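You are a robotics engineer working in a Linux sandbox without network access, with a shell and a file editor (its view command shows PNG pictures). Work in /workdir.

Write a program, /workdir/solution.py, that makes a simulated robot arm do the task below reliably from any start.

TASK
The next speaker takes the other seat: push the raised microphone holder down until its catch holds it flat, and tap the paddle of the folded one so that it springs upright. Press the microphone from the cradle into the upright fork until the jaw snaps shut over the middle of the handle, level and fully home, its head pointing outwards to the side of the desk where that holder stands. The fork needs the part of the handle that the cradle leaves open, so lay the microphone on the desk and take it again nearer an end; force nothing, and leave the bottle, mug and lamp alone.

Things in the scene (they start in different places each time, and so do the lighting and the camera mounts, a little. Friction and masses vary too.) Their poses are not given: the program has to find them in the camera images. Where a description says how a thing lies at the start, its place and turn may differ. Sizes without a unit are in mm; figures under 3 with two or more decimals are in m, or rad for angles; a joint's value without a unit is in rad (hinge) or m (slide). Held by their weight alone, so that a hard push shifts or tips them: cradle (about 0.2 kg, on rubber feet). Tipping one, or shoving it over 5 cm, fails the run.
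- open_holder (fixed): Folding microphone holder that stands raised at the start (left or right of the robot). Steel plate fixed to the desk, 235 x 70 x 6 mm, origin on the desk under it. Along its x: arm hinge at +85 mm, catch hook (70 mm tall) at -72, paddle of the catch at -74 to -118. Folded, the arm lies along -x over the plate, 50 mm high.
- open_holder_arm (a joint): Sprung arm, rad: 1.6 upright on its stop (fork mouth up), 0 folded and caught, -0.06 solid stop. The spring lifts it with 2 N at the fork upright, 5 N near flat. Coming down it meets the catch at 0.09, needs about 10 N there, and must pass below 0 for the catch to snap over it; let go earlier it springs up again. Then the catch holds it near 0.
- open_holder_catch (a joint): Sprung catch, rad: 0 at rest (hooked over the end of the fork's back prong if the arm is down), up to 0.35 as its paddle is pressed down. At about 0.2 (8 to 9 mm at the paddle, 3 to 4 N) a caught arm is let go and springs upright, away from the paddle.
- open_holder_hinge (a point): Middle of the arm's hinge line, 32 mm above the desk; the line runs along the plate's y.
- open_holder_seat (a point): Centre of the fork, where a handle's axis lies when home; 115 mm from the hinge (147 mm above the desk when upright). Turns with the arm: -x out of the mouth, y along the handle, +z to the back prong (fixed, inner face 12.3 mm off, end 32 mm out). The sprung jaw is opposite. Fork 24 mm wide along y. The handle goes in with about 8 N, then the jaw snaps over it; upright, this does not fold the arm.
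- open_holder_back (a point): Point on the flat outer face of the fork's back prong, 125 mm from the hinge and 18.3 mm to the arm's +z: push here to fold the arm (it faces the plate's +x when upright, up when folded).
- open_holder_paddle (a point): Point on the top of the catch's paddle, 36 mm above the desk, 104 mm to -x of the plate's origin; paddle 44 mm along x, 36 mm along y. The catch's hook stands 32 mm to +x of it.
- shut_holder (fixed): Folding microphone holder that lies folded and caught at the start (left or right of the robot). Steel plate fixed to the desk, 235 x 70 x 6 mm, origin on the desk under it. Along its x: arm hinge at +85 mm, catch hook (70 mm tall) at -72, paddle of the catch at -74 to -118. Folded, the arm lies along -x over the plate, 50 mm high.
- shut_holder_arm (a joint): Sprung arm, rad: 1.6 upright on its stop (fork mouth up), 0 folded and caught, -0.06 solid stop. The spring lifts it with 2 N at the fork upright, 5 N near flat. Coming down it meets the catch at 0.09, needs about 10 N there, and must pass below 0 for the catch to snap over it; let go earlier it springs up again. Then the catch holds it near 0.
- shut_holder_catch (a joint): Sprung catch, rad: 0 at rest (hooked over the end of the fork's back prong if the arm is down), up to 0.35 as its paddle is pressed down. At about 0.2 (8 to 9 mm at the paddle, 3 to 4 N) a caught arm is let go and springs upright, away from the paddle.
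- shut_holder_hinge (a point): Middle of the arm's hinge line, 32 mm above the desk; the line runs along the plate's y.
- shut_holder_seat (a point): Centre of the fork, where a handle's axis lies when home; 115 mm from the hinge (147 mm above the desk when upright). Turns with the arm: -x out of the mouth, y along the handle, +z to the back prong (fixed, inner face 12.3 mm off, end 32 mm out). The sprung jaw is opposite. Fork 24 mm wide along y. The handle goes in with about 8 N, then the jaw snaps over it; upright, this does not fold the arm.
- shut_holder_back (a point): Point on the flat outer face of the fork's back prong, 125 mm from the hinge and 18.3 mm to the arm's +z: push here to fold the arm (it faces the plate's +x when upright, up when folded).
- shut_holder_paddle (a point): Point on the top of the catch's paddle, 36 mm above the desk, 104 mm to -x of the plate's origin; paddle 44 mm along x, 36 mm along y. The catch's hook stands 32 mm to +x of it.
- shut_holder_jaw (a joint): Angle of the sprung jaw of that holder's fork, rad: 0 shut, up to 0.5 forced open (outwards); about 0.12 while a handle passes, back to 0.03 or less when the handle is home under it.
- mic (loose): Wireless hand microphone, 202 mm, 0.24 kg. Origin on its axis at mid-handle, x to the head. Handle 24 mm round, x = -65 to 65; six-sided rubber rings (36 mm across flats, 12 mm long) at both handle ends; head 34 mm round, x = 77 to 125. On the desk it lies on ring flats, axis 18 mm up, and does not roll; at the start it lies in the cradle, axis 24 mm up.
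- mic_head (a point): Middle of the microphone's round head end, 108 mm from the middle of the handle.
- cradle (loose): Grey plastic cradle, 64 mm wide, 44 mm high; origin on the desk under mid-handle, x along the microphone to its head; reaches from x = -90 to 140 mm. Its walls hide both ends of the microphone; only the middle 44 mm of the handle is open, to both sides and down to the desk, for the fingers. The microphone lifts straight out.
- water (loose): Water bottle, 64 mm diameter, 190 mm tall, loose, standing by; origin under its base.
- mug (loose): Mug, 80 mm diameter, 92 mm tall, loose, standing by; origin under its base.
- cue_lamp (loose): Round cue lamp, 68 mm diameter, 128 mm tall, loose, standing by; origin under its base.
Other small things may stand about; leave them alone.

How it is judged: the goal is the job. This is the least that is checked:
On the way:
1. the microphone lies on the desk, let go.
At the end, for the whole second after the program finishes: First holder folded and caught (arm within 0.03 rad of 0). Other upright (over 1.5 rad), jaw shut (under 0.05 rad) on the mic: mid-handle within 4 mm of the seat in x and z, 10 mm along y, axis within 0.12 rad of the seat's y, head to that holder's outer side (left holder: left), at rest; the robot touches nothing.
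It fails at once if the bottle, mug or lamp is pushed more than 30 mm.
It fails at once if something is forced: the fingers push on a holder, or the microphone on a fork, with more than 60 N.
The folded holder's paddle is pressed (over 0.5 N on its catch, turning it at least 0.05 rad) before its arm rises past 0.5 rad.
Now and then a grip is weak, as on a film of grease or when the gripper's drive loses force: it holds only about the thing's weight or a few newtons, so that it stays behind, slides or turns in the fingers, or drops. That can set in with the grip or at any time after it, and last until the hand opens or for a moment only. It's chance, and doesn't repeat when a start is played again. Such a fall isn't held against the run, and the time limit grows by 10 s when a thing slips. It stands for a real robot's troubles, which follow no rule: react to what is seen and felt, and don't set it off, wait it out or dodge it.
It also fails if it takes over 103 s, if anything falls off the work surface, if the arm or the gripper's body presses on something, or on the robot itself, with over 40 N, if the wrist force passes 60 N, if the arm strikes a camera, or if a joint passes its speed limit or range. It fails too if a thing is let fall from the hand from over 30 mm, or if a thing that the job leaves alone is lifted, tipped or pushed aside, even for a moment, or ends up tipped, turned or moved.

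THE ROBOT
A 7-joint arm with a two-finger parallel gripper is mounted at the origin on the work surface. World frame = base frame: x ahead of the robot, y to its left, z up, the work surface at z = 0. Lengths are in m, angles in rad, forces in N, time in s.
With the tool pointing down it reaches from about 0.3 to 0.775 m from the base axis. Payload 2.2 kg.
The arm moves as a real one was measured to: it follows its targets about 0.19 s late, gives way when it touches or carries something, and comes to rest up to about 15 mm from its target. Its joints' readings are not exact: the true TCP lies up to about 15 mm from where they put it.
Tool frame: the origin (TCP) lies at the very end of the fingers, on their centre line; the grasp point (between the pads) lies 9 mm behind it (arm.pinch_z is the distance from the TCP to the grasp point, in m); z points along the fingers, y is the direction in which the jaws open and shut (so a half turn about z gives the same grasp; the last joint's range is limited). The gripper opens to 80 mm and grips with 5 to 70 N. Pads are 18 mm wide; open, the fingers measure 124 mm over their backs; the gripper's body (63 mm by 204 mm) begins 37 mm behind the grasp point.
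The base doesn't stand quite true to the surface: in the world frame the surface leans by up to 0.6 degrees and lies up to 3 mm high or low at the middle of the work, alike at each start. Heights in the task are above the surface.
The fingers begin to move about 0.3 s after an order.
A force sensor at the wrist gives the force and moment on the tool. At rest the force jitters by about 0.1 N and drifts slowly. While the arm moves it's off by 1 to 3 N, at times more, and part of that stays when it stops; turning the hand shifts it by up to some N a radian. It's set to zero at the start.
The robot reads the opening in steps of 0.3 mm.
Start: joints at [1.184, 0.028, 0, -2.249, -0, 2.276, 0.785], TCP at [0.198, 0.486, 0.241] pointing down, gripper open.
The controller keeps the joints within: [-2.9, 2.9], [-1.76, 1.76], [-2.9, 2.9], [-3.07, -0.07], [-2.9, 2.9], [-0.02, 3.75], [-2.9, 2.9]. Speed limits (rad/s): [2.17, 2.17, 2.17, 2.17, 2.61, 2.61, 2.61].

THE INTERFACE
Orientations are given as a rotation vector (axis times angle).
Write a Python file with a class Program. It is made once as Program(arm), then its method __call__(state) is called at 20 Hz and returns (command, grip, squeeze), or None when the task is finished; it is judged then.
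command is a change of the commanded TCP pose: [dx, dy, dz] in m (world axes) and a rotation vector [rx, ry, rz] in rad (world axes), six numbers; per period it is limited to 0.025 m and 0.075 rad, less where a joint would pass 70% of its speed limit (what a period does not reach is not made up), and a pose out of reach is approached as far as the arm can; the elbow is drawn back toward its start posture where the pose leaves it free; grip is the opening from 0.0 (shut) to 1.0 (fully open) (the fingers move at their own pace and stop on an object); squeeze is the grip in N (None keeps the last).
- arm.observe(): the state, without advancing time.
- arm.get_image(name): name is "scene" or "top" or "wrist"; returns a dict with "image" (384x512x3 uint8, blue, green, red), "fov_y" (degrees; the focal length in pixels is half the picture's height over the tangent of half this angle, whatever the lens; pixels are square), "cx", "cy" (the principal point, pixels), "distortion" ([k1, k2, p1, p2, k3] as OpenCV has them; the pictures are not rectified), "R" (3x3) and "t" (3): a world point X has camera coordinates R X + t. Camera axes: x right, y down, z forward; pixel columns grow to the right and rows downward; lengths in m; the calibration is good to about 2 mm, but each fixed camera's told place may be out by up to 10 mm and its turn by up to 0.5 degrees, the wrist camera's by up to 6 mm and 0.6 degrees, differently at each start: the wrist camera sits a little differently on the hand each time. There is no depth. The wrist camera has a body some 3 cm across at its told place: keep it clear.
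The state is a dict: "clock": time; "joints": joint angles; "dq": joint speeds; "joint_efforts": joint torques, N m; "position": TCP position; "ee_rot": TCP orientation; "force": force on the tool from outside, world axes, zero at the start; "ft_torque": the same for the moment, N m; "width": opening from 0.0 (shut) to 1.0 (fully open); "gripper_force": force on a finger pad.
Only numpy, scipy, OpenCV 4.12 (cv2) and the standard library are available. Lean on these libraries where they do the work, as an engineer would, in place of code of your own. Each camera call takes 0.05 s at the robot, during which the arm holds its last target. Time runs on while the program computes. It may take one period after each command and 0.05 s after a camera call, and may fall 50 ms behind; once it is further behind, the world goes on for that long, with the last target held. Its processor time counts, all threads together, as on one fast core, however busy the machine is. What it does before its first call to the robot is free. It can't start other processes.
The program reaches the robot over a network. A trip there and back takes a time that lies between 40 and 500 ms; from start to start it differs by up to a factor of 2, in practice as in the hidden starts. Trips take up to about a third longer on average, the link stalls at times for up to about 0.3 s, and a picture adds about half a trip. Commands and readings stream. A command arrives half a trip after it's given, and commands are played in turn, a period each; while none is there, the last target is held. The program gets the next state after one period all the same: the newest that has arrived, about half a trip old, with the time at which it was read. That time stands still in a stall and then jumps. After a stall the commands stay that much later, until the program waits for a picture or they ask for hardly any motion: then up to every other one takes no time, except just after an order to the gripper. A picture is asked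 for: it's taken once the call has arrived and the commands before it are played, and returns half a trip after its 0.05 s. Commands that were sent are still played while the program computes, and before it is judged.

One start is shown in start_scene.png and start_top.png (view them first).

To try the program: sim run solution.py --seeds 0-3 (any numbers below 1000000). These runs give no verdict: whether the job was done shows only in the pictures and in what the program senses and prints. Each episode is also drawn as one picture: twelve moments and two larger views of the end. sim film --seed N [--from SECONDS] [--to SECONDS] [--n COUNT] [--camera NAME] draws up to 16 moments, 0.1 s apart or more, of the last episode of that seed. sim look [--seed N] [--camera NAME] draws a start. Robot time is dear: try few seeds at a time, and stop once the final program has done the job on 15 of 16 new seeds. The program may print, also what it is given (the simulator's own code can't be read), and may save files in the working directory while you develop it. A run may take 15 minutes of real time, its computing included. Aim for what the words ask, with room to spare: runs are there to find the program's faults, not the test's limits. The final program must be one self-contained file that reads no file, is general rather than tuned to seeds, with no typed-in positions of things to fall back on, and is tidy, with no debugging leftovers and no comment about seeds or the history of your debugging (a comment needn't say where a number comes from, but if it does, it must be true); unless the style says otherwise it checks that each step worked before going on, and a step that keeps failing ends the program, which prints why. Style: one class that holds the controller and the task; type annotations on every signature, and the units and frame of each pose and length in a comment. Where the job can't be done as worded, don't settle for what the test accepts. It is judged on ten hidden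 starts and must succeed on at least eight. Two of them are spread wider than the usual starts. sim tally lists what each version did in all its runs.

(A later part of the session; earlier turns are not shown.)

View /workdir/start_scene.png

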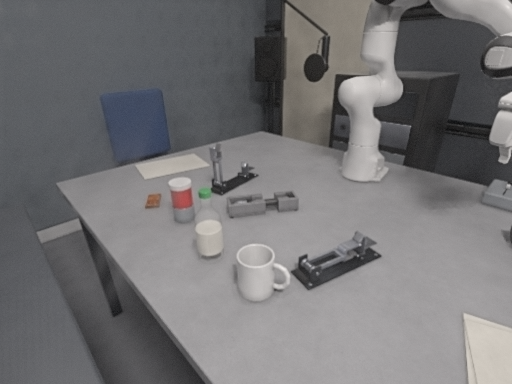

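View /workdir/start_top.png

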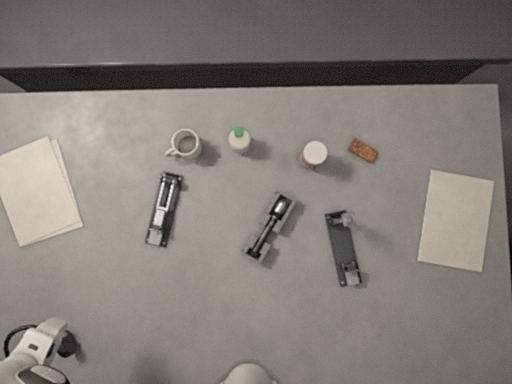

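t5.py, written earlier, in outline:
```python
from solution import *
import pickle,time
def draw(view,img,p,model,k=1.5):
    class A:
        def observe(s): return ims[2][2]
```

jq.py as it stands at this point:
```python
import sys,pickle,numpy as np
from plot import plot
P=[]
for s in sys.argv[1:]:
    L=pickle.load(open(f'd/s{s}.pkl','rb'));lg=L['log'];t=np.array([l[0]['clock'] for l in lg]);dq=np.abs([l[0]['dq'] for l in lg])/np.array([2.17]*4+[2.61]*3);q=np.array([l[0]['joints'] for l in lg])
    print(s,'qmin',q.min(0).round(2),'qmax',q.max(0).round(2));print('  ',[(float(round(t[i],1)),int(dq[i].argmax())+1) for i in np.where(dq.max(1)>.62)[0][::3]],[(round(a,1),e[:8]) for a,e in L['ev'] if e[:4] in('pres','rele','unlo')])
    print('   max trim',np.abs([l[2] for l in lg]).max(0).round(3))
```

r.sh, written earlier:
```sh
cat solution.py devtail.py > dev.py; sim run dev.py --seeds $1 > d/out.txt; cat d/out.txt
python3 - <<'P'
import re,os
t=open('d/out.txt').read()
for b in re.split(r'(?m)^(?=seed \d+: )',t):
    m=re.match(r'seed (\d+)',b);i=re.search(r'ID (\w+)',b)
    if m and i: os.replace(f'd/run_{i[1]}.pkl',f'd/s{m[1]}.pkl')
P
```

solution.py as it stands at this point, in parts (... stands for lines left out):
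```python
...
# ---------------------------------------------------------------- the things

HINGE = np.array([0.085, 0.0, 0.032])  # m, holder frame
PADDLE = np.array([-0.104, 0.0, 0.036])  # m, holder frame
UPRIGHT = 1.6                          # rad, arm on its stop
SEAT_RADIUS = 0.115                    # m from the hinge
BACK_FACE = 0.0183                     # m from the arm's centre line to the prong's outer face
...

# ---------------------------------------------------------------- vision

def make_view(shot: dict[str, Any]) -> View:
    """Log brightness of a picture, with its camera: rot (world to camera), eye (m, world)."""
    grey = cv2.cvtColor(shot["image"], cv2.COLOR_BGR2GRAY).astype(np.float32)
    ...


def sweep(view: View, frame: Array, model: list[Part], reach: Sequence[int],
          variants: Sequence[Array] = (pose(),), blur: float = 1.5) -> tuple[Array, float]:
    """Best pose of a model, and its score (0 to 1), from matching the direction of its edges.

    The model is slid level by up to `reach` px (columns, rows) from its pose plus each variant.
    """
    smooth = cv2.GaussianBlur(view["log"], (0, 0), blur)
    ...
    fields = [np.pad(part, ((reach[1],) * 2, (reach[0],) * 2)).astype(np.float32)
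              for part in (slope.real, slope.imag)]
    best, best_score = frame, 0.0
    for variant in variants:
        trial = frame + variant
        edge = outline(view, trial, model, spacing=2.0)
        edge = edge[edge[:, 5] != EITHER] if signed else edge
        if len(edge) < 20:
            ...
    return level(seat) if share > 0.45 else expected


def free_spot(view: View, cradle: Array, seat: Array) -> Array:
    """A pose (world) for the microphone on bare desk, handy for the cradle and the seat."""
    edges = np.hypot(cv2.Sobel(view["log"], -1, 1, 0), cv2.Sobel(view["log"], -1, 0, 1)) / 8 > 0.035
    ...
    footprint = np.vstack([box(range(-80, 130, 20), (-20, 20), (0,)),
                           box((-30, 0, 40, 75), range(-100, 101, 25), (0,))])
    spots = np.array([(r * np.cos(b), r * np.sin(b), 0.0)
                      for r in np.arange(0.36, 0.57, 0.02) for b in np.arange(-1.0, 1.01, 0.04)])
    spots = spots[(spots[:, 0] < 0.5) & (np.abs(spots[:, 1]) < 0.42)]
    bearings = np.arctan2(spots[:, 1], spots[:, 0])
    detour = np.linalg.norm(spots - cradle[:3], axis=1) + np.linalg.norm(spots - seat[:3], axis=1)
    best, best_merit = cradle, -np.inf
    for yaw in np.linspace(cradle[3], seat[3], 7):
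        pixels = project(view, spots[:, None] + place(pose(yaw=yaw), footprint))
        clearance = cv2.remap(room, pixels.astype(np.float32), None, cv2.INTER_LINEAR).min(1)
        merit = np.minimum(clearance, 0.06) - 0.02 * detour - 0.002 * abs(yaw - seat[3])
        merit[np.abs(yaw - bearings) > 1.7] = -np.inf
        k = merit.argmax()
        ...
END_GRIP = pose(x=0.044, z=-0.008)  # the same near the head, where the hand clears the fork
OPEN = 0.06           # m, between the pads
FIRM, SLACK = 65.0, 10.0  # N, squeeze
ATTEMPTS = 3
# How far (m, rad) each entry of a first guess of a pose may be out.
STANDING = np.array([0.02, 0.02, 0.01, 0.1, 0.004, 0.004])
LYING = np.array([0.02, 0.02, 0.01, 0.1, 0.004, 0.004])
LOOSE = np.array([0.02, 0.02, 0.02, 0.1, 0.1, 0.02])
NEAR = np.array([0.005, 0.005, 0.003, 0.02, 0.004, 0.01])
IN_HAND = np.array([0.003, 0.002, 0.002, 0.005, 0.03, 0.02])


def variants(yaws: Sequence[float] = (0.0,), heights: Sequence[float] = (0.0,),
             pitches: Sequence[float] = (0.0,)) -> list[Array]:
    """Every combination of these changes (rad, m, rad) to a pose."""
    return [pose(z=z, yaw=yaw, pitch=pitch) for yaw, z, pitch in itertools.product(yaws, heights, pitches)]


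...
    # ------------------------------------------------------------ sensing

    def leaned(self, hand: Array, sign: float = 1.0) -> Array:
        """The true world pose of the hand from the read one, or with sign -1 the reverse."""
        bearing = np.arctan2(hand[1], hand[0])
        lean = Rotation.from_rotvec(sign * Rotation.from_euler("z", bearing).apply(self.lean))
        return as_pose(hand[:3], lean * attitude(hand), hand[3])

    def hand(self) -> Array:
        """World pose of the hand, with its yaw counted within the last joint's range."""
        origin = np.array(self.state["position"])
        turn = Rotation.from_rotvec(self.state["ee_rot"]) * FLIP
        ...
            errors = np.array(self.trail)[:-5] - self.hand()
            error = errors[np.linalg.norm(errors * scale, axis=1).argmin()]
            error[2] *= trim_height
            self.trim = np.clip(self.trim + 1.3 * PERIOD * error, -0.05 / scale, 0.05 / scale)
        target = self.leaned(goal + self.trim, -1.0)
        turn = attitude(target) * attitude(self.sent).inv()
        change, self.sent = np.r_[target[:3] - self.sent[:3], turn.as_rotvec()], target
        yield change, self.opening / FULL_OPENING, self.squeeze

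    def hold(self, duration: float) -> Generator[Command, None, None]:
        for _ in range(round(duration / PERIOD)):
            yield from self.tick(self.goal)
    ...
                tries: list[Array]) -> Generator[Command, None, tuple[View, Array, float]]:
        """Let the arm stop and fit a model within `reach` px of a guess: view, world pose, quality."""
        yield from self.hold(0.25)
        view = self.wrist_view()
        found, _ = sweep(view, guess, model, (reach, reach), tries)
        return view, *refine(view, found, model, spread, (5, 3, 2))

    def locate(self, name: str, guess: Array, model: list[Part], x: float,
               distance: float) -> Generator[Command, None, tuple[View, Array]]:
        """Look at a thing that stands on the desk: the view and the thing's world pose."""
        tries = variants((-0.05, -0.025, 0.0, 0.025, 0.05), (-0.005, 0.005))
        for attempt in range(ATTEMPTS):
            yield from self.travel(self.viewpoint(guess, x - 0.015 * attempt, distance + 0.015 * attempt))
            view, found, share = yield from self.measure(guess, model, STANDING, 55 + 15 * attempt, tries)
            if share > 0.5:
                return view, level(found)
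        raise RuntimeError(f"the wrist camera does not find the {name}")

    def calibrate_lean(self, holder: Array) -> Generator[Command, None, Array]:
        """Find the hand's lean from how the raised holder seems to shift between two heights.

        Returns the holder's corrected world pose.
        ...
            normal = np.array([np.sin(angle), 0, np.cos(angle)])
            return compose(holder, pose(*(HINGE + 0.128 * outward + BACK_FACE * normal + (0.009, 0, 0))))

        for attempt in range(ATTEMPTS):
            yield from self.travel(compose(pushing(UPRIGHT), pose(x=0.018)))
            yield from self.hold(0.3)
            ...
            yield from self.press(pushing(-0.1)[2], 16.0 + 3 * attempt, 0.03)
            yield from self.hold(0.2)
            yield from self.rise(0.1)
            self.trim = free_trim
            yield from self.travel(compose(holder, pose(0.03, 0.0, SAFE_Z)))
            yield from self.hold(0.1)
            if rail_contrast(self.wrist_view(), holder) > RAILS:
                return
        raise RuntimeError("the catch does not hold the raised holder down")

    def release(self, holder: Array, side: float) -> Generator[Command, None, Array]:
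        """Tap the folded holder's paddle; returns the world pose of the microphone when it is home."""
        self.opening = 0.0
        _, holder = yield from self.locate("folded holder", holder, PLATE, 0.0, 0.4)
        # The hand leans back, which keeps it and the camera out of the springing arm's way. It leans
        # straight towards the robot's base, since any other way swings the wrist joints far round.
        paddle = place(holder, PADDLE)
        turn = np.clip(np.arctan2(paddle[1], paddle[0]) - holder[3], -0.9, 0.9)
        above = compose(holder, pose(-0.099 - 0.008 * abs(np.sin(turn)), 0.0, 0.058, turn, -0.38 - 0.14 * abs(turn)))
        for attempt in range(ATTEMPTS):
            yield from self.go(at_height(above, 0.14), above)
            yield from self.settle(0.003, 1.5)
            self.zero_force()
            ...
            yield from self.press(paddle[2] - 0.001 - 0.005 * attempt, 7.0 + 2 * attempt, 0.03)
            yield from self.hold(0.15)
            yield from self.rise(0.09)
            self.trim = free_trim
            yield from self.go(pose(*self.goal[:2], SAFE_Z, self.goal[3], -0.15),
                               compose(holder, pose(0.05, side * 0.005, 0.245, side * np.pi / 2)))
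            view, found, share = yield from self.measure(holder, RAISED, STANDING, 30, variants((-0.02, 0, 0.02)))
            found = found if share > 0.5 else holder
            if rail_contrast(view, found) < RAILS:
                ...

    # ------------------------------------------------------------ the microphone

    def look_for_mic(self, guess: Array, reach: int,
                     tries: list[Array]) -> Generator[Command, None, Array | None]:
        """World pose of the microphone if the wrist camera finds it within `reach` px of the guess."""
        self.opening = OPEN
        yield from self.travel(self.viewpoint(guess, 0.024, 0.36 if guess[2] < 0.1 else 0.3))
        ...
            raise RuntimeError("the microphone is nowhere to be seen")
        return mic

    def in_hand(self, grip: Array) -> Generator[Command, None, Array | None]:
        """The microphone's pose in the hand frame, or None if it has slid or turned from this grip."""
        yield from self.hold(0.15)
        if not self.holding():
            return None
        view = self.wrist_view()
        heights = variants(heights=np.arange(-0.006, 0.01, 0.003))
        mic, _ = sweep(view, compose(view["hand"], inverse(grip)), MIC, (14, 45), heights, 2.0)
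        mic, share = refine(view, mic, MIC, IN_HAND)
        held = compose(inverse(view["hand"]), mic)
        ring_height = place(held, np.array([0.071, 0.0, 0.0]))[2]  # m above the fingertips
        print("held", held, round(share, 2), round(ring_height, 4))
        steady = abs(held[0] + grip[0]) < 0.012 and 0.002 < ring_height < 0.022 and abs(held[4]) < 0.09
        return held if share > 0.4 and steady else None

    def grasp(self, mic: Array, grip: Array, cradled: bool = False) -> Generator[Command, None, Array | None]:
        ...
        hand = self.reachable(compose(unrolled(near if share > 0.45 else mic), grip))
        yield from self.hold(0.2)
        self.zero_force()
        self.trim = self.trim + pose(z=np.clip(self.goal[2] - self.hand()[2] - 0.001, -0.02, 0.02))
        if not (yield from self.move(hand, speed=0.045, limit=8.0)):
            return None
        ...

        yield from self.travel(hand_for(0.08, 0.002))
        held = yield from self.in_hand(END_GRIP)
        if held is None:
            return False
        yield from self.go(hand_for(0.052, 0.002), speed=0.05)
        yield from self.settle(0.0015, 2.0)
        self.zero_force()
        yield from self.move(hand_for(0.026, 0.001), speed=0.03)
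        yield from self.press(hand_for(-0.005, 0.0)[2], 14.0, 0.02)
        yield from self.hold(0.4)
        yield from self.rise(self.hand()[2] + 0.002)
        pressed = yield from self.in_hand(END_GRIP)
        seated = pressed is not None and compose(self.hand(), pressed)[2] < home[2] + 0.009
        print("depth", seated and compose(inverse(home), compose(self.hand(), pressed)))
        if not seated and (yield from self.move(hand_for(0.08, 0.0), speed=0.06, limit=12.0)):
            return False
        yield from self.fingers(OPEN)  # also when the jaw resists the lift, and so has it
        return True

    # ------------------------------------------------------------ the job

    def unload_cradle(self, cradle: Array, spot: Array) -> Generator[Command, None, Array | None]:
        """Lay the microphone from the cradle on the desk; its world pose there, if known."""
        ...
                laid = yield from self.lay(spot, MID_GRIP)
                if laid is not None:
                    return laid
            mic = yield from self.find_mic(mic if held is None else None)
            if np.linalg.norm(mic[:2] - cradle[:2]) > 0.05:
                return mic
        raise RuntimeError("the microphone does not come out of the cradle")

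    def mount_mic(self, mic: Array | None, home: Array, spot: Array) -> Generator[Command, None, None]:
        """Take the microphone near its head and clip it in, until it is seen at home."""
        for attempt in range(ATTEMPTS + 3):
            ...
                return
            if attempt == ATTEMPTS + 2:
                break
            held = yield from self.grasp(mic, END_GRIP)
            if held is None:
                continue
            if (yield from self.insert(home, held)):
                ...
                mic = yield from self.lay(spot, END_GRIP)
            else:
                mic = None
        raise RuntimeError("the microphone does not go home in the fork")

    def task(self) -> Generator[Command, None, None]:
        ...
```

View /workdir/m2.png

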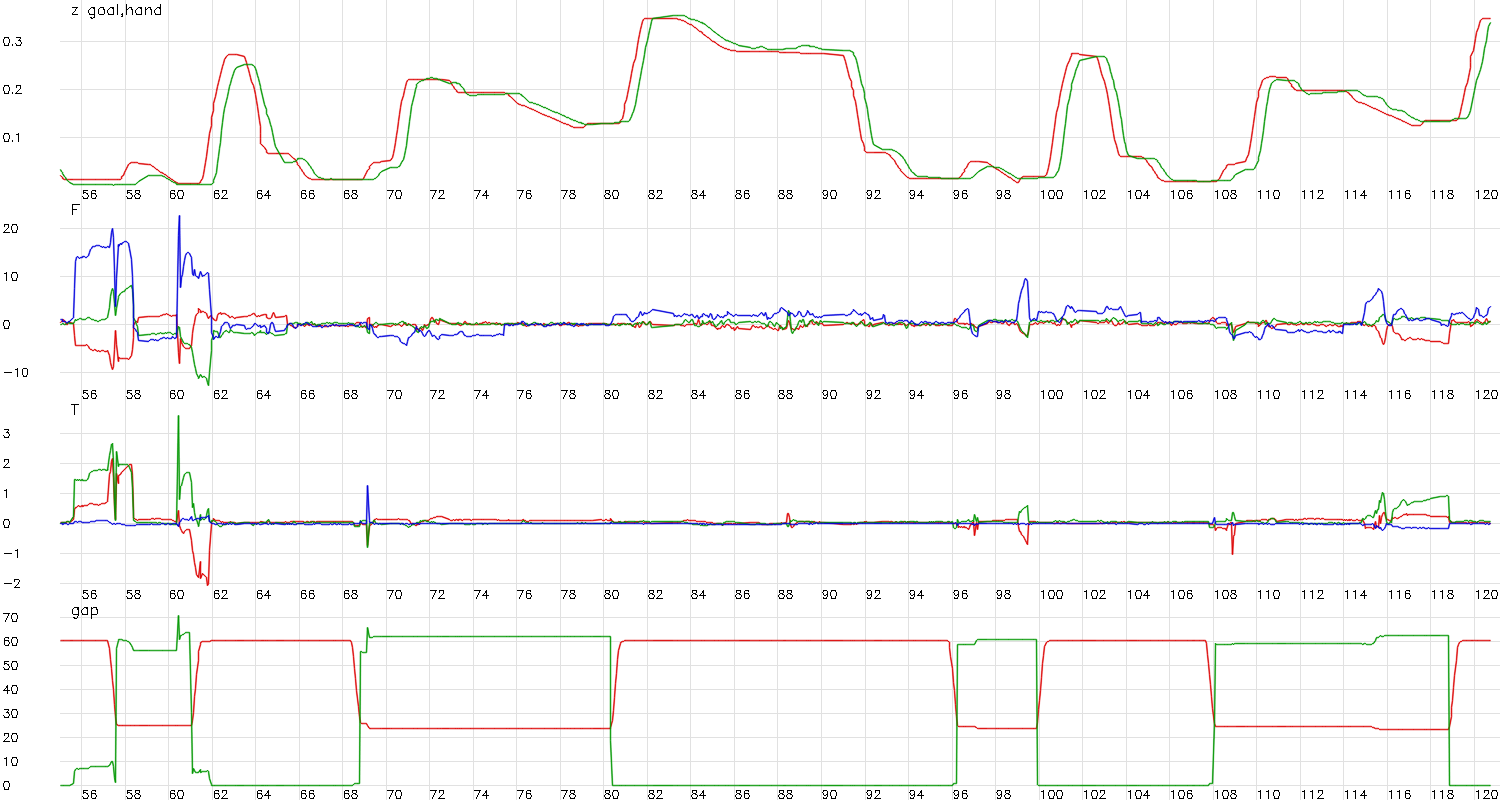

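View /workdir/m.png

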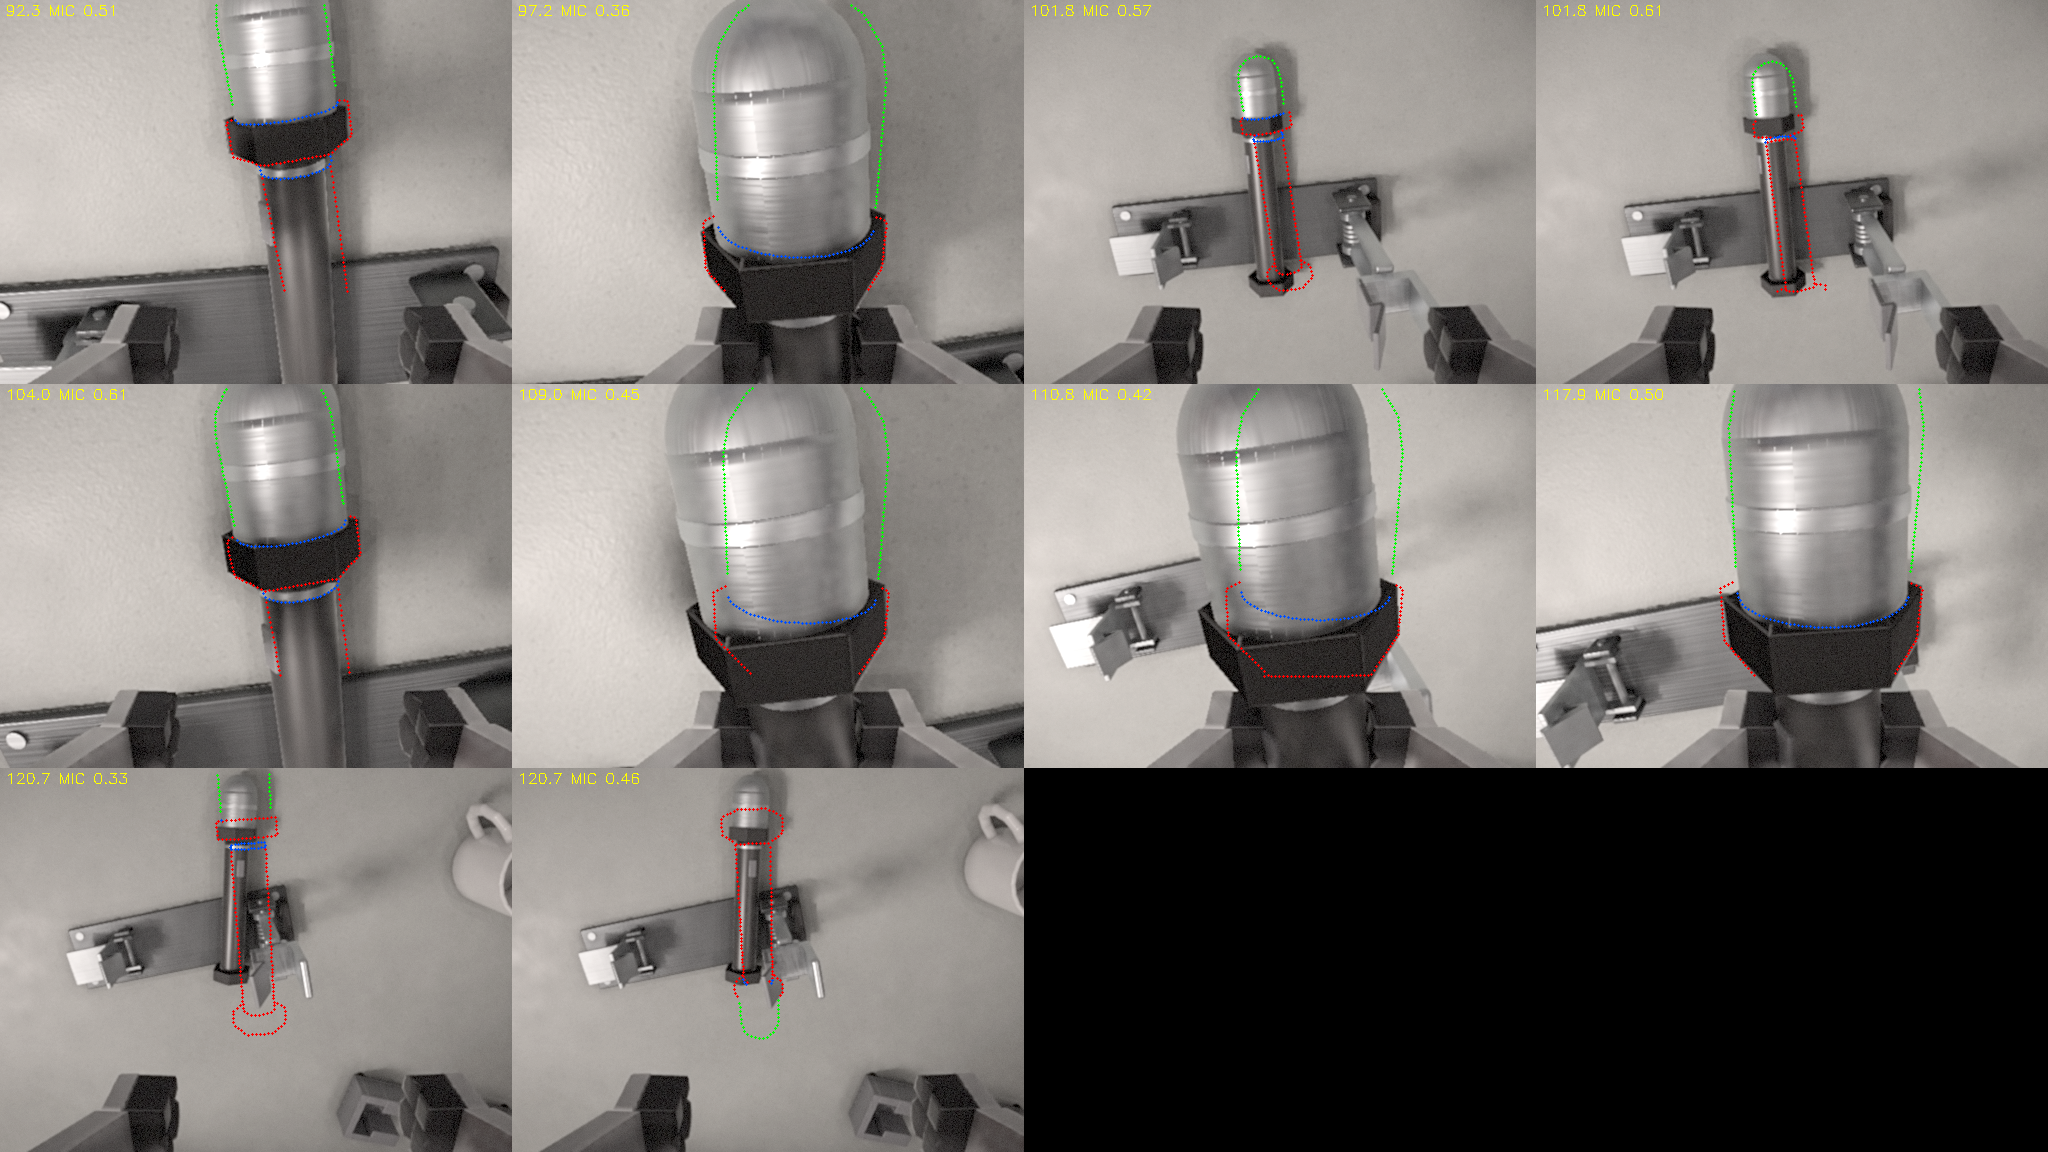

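```bash
cd /workdir; cat > t9.py <<'E'
from t5 import *
import solution
for fn in ('slip54','s0','s1','s92','s71','s6'):
    L=pickle.load(open(f'd/{fn}.pkl','rb'));o=[]
    for v,f0,f,sh,n,t in L['fits']:
        if n!='MIC':continue
        v=dict(v,log=make_view(L['shots'][v['idx']])['log']);d=np.linalg.norm(v['eye']-f[:3])
        o.append('%.0f:%s %.2f/%.2f'%(t,'far' if d>.25 else 'near' if d>.165 or (t<25 and d>.14) else 'hand',sh,sweep(v,f,MIC,(1,1),blur=1.)[1]))
    print(fn,' | '.join(o))
E
python3 t9.py
```

```text
slip54 19:near 0.70/0.57 | 24:hand 0.71/0.54 | 28:hand 0.73/0.61 | 46:far 0.73/0.82 | 48:hand 0.76/0.82 | 52:far 0.70/0.73 | 54:hand 0.61/0.77 | 59:hand 0.27/0.26 | 63:far 0.67/0.69 | 65:near 0.70/0.82 | 70:hand 0.49/0.67 | 72:hand 0.50/0.63 | 79:hand 0.52/0.65 | 82:far 0.35/0.33 | 82:far 0.40/0.32 | 90:far 0.50/0.54 | 90:far 0.58/0.52 | 92:near 0.51/0.59 | 97:hand 0.36/0.75 | 102:far 0.57/0.55 | 102:far 0.61/0.52 | 104:near 0.61/0.68 | 109:hand 0.45/0.44 | 111:hand 0.42/0.39 | 118:hand 0.50/0.84 | 121:far 0.33/0.26 | 121:far 0.46/0.39
s0 17:near 0.68/0.53 | 26:far 0.65/0.58 | 28:hand 0.58/0.45 | 32:hand 0.67/0.56 | 35:hand 0.71/0.61 | 52:far 0.72/0.73 | 54:near 0.80/0.74 | 58:hand 0.92/0.98 | 61:hand 0.90/0.97 | 67:hand 0.92/0.98 | 70:far 0.69/0.57
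s1 20:near 0.57/0.44 | 25:hand 0.72/0.61 | 28:hand 0.57/0.47 | 46:far 0.77/0.71 | 48:near 0.79/0.71 | 52:hand 0.94/0.95 | 54:hand 0.91/0.95 | 62:hand 0.85/0.96 | 65:far 0.76/0.64
s92 18:near 0.66/0.44 | 23:hand 0.49/0.43 | 27:hand 0.57/0.48 | 44:far 0.67/0.77 | 46:near 0.74/0.61 | 51:hand 0.81/0.84 | 53:hand 0.85/0.79 | 61:hand 0.91/0.81 | 63:far 0.72/0.64
s71 18:near 0.67/0.52 | 23:hand 0.60/0.49 | 27:hand 0.59/0.50 | 47:far 0.74/0.86 | 49:hand 0.73/0.91 | 54:hand 0.80/0.88 | 57:hand 0.70/0.85 | 66:hand 0.76/0.92 | 68:far 0.61/0.66
s6 18:near 0.66/0.30 | 23:hand 0.68/0.52 | 27:hand 0.63/0.61 | 43:far 0.75/0.80 | 45:hand 0.80/0.84 | 48:far 0.77/0.81 | 50:hand 0.90/0.89 | 54:far 0.71/0.76 | 56:hand 0.83/0.85 | 61:hand 0.86/0.94 | 63:hand 0.91/0.94 | 71:hand 0.93/0.93 | 74:far 0.75/0.65
```

```bash
cd /workdir; python3 - <<'E'
s=open('solution.py').read()
def rep(a,b):
    global s
    assert a in s,a
    s=s.replace(a,b)
def between(a,b,new):
    global s
    i=s.index(a);j=s.index(b,i);s=s[:i]+new+s[j:]
between("        # The hand leans back, which","        for attempt in range(ATTEMPTS):\n            yield from self.go(at_height(above",'''        # The hand is turned and kept to the paddle's far end, so that the springing arm passes
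        # beside the camera and in front of the gripper's body.
        above = compose(holder, pose(-0.112, 0.003, PADDLE_Z + 0.025, 0.55))
''')
rep("PADDLE = np.array([-0.104, 0.0, 0.036])  # m, holder frame\n","PADDLE_Z = 0.036                       # m, holder frame, top of the paddle\n")
between("            yield from self.go(at_height(above, 0.14), above)","            view, found, share = yield from self.measure(holder, RAISED",'''            yield from self.go(at_height(above, 0.16), above)
            yield from self.settle(0.003, 1.5)
            self.zero_force()
            free_trim = self.trim
            yield from self.press(holder[2] + PADDLE_Z - 0.002 - 0.005 * attempt, 7.0 + 2 * attempt, 0.03)
            yield from self.hold(0.15)
            yield from self.rise(0.09)
            self.retrim(free_trim - self.trim)
            yield from self.travel(compose(holder, pose(0.05, side * 0.005, 0.245, side * np.pi / 2)))
''')
rep("            self.trim = free_trim\n","            self.retrim(free_trim - self.trim)\n")
rep('''        """The true world pose of the hand from the read one, or with sign -1 the reverse."""
        bearing = np.arctan2(hand[1], hand[0])
        lean = Rotation.from_rotvec(sign * Rotation.from_euler("z", bearing).apply(self.lean))
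''','''        """The true world pose of the hand from the read one, or with sign -1 the reverse.

        The lean is measured high above the desk and fades towards it, as the forearm steepens.
        """
        bearing, fade = np.arctan2(hand[1], hand[0]), min(1.0, 0.2 + hand[2] / 0.25)
        lean = Rotation.from_rotvec(sign * fade * Rotation.from_euler("z", bearing).apply(self.lean))
''')
rep("self.trim = np.clip(self.trim + 1.3 * PERIOD * error, -0.05 / scale, 0.05 / scale)","self.trim = self.trim + 1.3 * PERIOD * np.clip(error, -0.02 / scale, 0.02 / scale)")
rep('''    def hold(self''','''    def retrim(self, change: Array) -> None:
        """Shift part of the command (m, rad) from the goal to the trim; the next move then applies it."""
        self.trim, self.goal = self.trim + change, self.goal - change
        self.trail = deque([goal - change for goal in self.trail], maxlen=self.trail.maxlen)

    def hold(self''')
rep("self.trim = self.trim + pose(z=np.clip(self.goal[2] - self.hand()[2] - 0.001, -0.02, 0.02))","self.retrim(pose(z=self.goal[2] - self.hand()[2]))")
rep('''        view = self.wrist_view()
        found, _ = sweep(view, guess, model, (reach, reach), tries)
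''','''        view = self.wrist_view()
        error = self.goal - view["hand"]  # beyond what friction explains, commands were cut short
        self.retrim(error - np.clip(error, -FRICTION, FRICTION))
        found, _ = sweep(view, guess, model, (reach, reach), tries)
''')
rep("ATTEMPTS = 3\n","FRICTION = np.array([0.012, 0.012, 0.012, 0.04, 0.04, 0.04])  # m, rad: the hand may rest this far off\nATTEMPTS = 3\n")
rep("LYING = np.array([0.02, 0.02, 0.01, 0.1, 0.004, 0.004])\n","")
rep("STANDING","ON_DESK")
rep("np.arange(0.36, 0.57, 0.02)","np.arange(0.37, 0.58, 0.02)")
rep('''    best, best_merit = cradle''','''    cramped = np.maximum(0.45 - np.linalg.norm(spots, axis=1), 0.0)  # near the base the wrist is near singular
    best, best_merit = cradle''')
rep("- 0.02 * detour -","- 0.02 * detour - 0.2 * cramped -")
between("    def look_for_mic(","    def in_hand(",'''    def look_for_mic(self, guess: Array, trusted: bool) -> Generator[Command, None, Array | None]:
        """World pose of the microphone if the wrist camera finds it about the guess (world).

        Unless a trusted guess fits well, other heights, slopes and headings are tried too.
        """
        self.opening = OPEN
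        yield from self.travel(self.viewpoint(guess, 0.024, 0.36 if guess[2] < 0.1 else 0.3))
        view, mic, share = yield from self.measure(guess, MIC, ON_DESK, 70, variants(np.arange(-2, 3) * 0.035))
        if not trusted or share < 0.58:
            other, other_share = search_mic(view, guess)
            if other_share > share + 0.03:
                mic, share = other, other_share
        return mic if share > 0.52 else None

    def find_mic(self, guess: Array | None, trusted: bool) -> Generator[Command, None, Array]:
        """World pose of the microphone: near the guess, or else wherever the top camera shows it."""
        mic = None if guess is None else (yield from self.look_for_mic(guess, trusted))
        aside = -np.sign(self.goal[1]) or 1.0
        for bearing in (1.1 * aside, -1.1 * aside):
            if mic is not None:
                break
            self.opening = OPEN
            yield from self.travel(pose(0.45 * np.cos(bearing), 0.45 * np.sin(bearing), 0.28,
                                        np.clip(self.goal[3], bearing - 1.5, bearing + 2.5)))
            view = make_view(self.arm.get_image("top"))
            metre = view["focal"] / view["eye"][2]  # px per m on the desk
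            guess, score = sweep(view, pose(0.5, 0.0, MIC_ON_DESK), MIC_AFAR, (int(0.62 * metre), int(0.3 * metre)),
                                 variants(np.radians(np.arange(0, 360, 6))), 0.3)
            if score > 0.4:
                mic = yield from self.look_for_mic(guess, trusted=False)
        if mic is None:
            raise RuntimeError("the microphone is nowhere to be seen")
        return mic

''')
rep('''def free_spot(''','''def search_mic(view: View, guess: Array) -> tuple[Array, float]:
    """World pose and quality of a microphone that has fallen or slid from about the guess (world)."""
    headings = [turn + half for turn in np.arange(-5, 6) * 0.07 for half in (0.0, np.pi)]
    mic, _ = sweep(view, at_height(level(guess), MIC_ON_DESK + 0.005), MIC, (110, 90), variants(headings), 2.0)
    propped = [pose(z=lift + 0.07 * abs(slope), pitch=slope)
               for lift in (-0.005, 0.005, 0.02, 0.035) for slope in (-0.3, -0.15, 0.0, 0.15, 0.3)]
    mic, _ = sweep(view, mic, MIC, (25, 25), propped)
    mic, _ = sweep(view, mic, MIC, (12, 12), variants(np.arange(-2, 3) * 0.025))
    return refine(view, mic, MIC, LOOSE, (5, 3, 2))


def free_spot(''')
# fit tolerances and variants belong with the vision
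i=s.index("# How far (m, rad) each");j=s.index("class Program")
blk=s[i:j];s=s[:i].rstrip()+"\n\n\n"+s[j:]
rep("def make_view(",blk+"def make_view(")
rep("          variants: Sequence[Array] = (pose(),), blur","          tries: Sequence[Array] = (pose(),), blur")
rep("from its pose plus each variant.","from its pose plus each of the tries.")
rep('''    for variant in variants:
        trial = frame + variant
''','''    for change in tries:
        trial = frame + change
''')
rep('''def variants(yaws: Sequence[float] = (0.0,), heights: Sequence[float] = (0.0,),
             pitches: Sequence[float] = (0.0,)) -> list[Array]:
    """Every combination of these changes (rad, m, rad) to a pose."""
    return [pose(z=z, yaw=yaw, pitch=pitch) for yaw, z, pitch in itertools.product(yaws, heights, pitches)]''','''def variants(yaws: Sequence[float] = (0.0,), heights: Sequence[float] = (0.0,)) -> list[Array]:
    """Every combination of these changes (rad, m) to a pose."""
    return [pose(z=z, yaw=yaw) for yaw, z in itertools.product(yaws, heights)]''')
rep("return held if share > 0.4 and steady else None","return held if steady and share > (0.56 if grip is END_GRIP else 0.4) else None")
between("        yield from self.go(hand_for(0.052","    # ------------------------------------------------------------ the job",'''        yield from self.go(hand_for(0.052, 0.002), speed=0.05)
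        yield from self.settle(0.0015, 2.0)
        self.zero_force()
        yield from self.move(hand_for(0.026, 0.001), speed=0.03)
        bottomed = yield from self.press(hand_for(-0.007, 0.0)[2], 14.0, 0.02)
        yield from self.hold(0.4)
        bottomed = bottomed or self.force()[2] > 6.0
        yield from self.rise(self.hand()[2] + 0.002)
        held_now = yield from self.in_hand(END_GRIP)
        print("depth", bottomed, held_now is not None and compose(inverse(home), compose(self.hand(), held_now)))
        seated = bottomed and held_now is not None and is_home(compose(self.hand(), held_now), home)
        if not seated and (yield from self.move(hand_for(0.08, 0.0), speed=0.06, limit=12.0)):
            return False
        yield from self.fingers(OPEN)  # also when the lift is resisted: then the jaw has it
        return True

''')
rep('''def free_spot(''','''def is_home(mic: Array, home: Array) -> bool:
    """Whether the microphone is in the fork (world poses). Short of home, the jaw holds it higher."""
    return bool((np.abs(compose(inverse(home), mic)[:5]) < (0.009, 0.007, 0.009, 0.1, 0.1)).all())


def free_spot(''')
rep("mic = yield from self.find_mic(mic if held is None else None)","mic = yield from self.find_mic(mic if held is None else None, trusted=False)")
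between("    def mount_mic(","            held = yield from self.grasp(mic, END_GRIP)",'''    def mount_mic(self, mic: Array, home: Array, spot: Array) -> Generator[Command, None, None]:
        """Take the microphone near its head and clip it in, until it is seen at home (world poses)."""
        mic = yield from self.find_mic(mic, trusted=True)
        for _ in range(ATTEMPTS + 1):
''')
between("            if held is None:\n                continue","        raise RuntimeError(\"the microphone does not go home",'''            clipped = held is not None and (yield from self.insert(home, held))
            if clipped:
                mic = home
            elif held is not None:
                mic = (yield from self.lay(spot, END_GRIP)) if self.holding() else None
            mic = yield from self.find_mic(mic, trusted=clipped)
            print("off", compose(inverse(home), mic))
            if is_home(mic, home):
                return
''')
rep('''Generator[Command, None, Array | None]:
        """Lay the microphone from the cradle on the desk; its world pose there, if known."""''','''Generator[Command, None, Array]:
        """Lay the microphone from the cradle on the spot; returns where it lies (world poses)."""''')
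open('solution.py','w').write(s)
E
cat > t10.py <<'E'
from t5 import *
L=pickle.load(open('d/slip54.pkl','rb'));o=[];seen=set()
for v,f0,f,sh,n,t in L['fits']:
    if n=='MIC' and round(t) in (63,82,90,102,121) and v['idx'] not in seen:
        seen.add(v['idx']);img=L['shots'][v['idx']];v=dict(v,log=make_view(img)['log']);t0=time.time()
        r,sh=search_mic(v,f0);print(t,r,sh,time.time()-t0);o.append(draw(v,img['image'],r,MIC,1))
for img in L['shots'][2:]:
    v=make_view(img)
    if v['eye'][2]>1:
        m=v['focal']/v['eye'][2];t0=time.time();g,sc=sweep(v,pose(.5,0,.018),MIC_AFAR,(int(.62*m),int(.3*m)),variants(np.radians(np.arange(0,360,6))),.3);print(g,sc,time.time()-t0);o.append(draw(v,img['image'],g,MIC_AFAR,1))
while len(o)%3:o.append(o[0]*0)
cv2.imwrite('m.png',np.vstack([np.hstack(o[i:i+3]) for i in range(0,len(o),3)]))
E
python3 t10.py; for s in 54 6; do bash r.sh $s; done; python3 jq.py 54 6
```

View /workdir/m.png

```text
63.0417 [ 0.3337 -0.1002  0.0508  0.9944 -0.1648  0.0013] 0.7057182994134802 0.8124449253082275
82.1833 [ 0.4555  0.2971  0.0258  1.4306 -0.2422  0.0002] 0.6361547313730291 0.7440104484558105
90.0333 [ 0.4554  0.2942  0.0386  1.3678  0.0029 -0.0003] 0.6058712926577454 1.13960599899292
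101.8083 [ 0.4433  0.3019  0.0278  1.4159 -0.2422 -0.0003] 0.5535873679884161 1.1141796112060547
120.6667 [ 0.4867  0.2818  0.0321  1.1465 -0.0128  0.0002] 0.5112977732916745 0.9044215679168701
[0.4545 0.2905 0.018  1.4661 0.     0.    ] 0.6417872905731201 0.3888435363769531
seed 54: ran (70.51 s, 0.63 s of it while the program computed)
  peaks (forces smoothed over 0.04 s; joint_speed as a share of its limit): {'wrist_N': 25.2, 'joint_speed': 0.5}
  printed:
    held [-0.0033 -0.0008  0.0184  0.0094  0.0092  0.0062] 0.64 0.0177
    held [-0.0047  0.0003  0.0092  0.0034 -0.0287 -0.0172] 0.67 0.0112
    held [-0.0436  0.0003  0.006  -0.0064 -0.0082 -0.0033] 0.87 0.0066
    held [-0.0438  0.0001  0.0057 -0.0058 -0.0075 -0.0056] 0.95 0.0062
    held [-0.0438  0.0002  0.0059 -0.0051 -0.0012 -0.0124] 0.95 0.006
    depth True [ 0.0005 -0.0013  0.001   0.001   0.0002 -0.0204]
    off [ 0.0003 -0.0006  0.     -0.0055  0.0001  0.    ]
    Done at 68.8 s.
    ID 435ad4 lean [0.036  0.0102 0.    ] fix [-0.0013  0.0029 -0.0036]
seed 54 drawn, picture: /workdir/pics/film_15_54.png
1 run
seed 6: ran (65.05 s, 0.67 s of it while the program computed)
  peaks (forces smoothed over 0.04 s; joint_speed as a share of its limit): {'wrist_N': 26.47, 'joint_speed': 0.51}
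  printed:
    held [-0.0065 -0.0005  0.0039  0.0003  0.0046 -0.0009] 0.58 0.0035
    held [-0.0057 -0.0004  0.0052  0.0021  0.0035  0.0139] 0.58 0.005
    held [-0.0443  0.0001  0.0081  0.0051 -0.0029 -0.0021] 0.83 0.0083
    held [-0.0443  0.0002  0.0087  0.0037  0.0019 -0.0007] 0.93 0.0085
    held [-0.0443  0.0001  0.008   0.0054  0.0093  0.0015] 0.92 0.0074
    depth True [ 0.0005 -0.0003  0.0042  0.0011  0.0097  0.0117]
    off [-0.     -0.0002  0.0039 -0.0121  0.0019  0.0001]
    Done at 63.3 s.
    ID bd60d3 lean [0.0388 0.0031 0.    ] fix [-0.0007 -0.0022  0.004 ]
seed 6 drawn, picture: /workdir/pics/film_16_6.png
1 run
54 qmin [-0.81 -0.51 -0.55 -2.73 -0.29  1.84 -0.92] qmax [ 1.18  0.76  0.67 -1.34  0.22  2.94  1.54]
   [] [(13.0, 'press (2'), (31.7, 'press (1'), (32.8, 'unload_c'), (41.1, 'press (1'), (44.1, 'release '), (65.0, 'press (3')]
   max trim [0.011 0.014 0.005 0.021 0.023 0.027]
6 qmin [-0.76 -0.2  -0.29 -2.68 -0.08  1.92 -0.07] qmax [ 1.18  0.65  0.12 -1.61  0.11  2.95  2.1 ]
   [] [(11.2, 'press (2'), (30.5, 'press (1'), (31.7, 'unload_c'), (38.5, 'press (1'), (42.7, 'release '), (59.5, 'press (2')]
   max trim [0.008 0.016 0.003 0.256 0.023 0.029]
```

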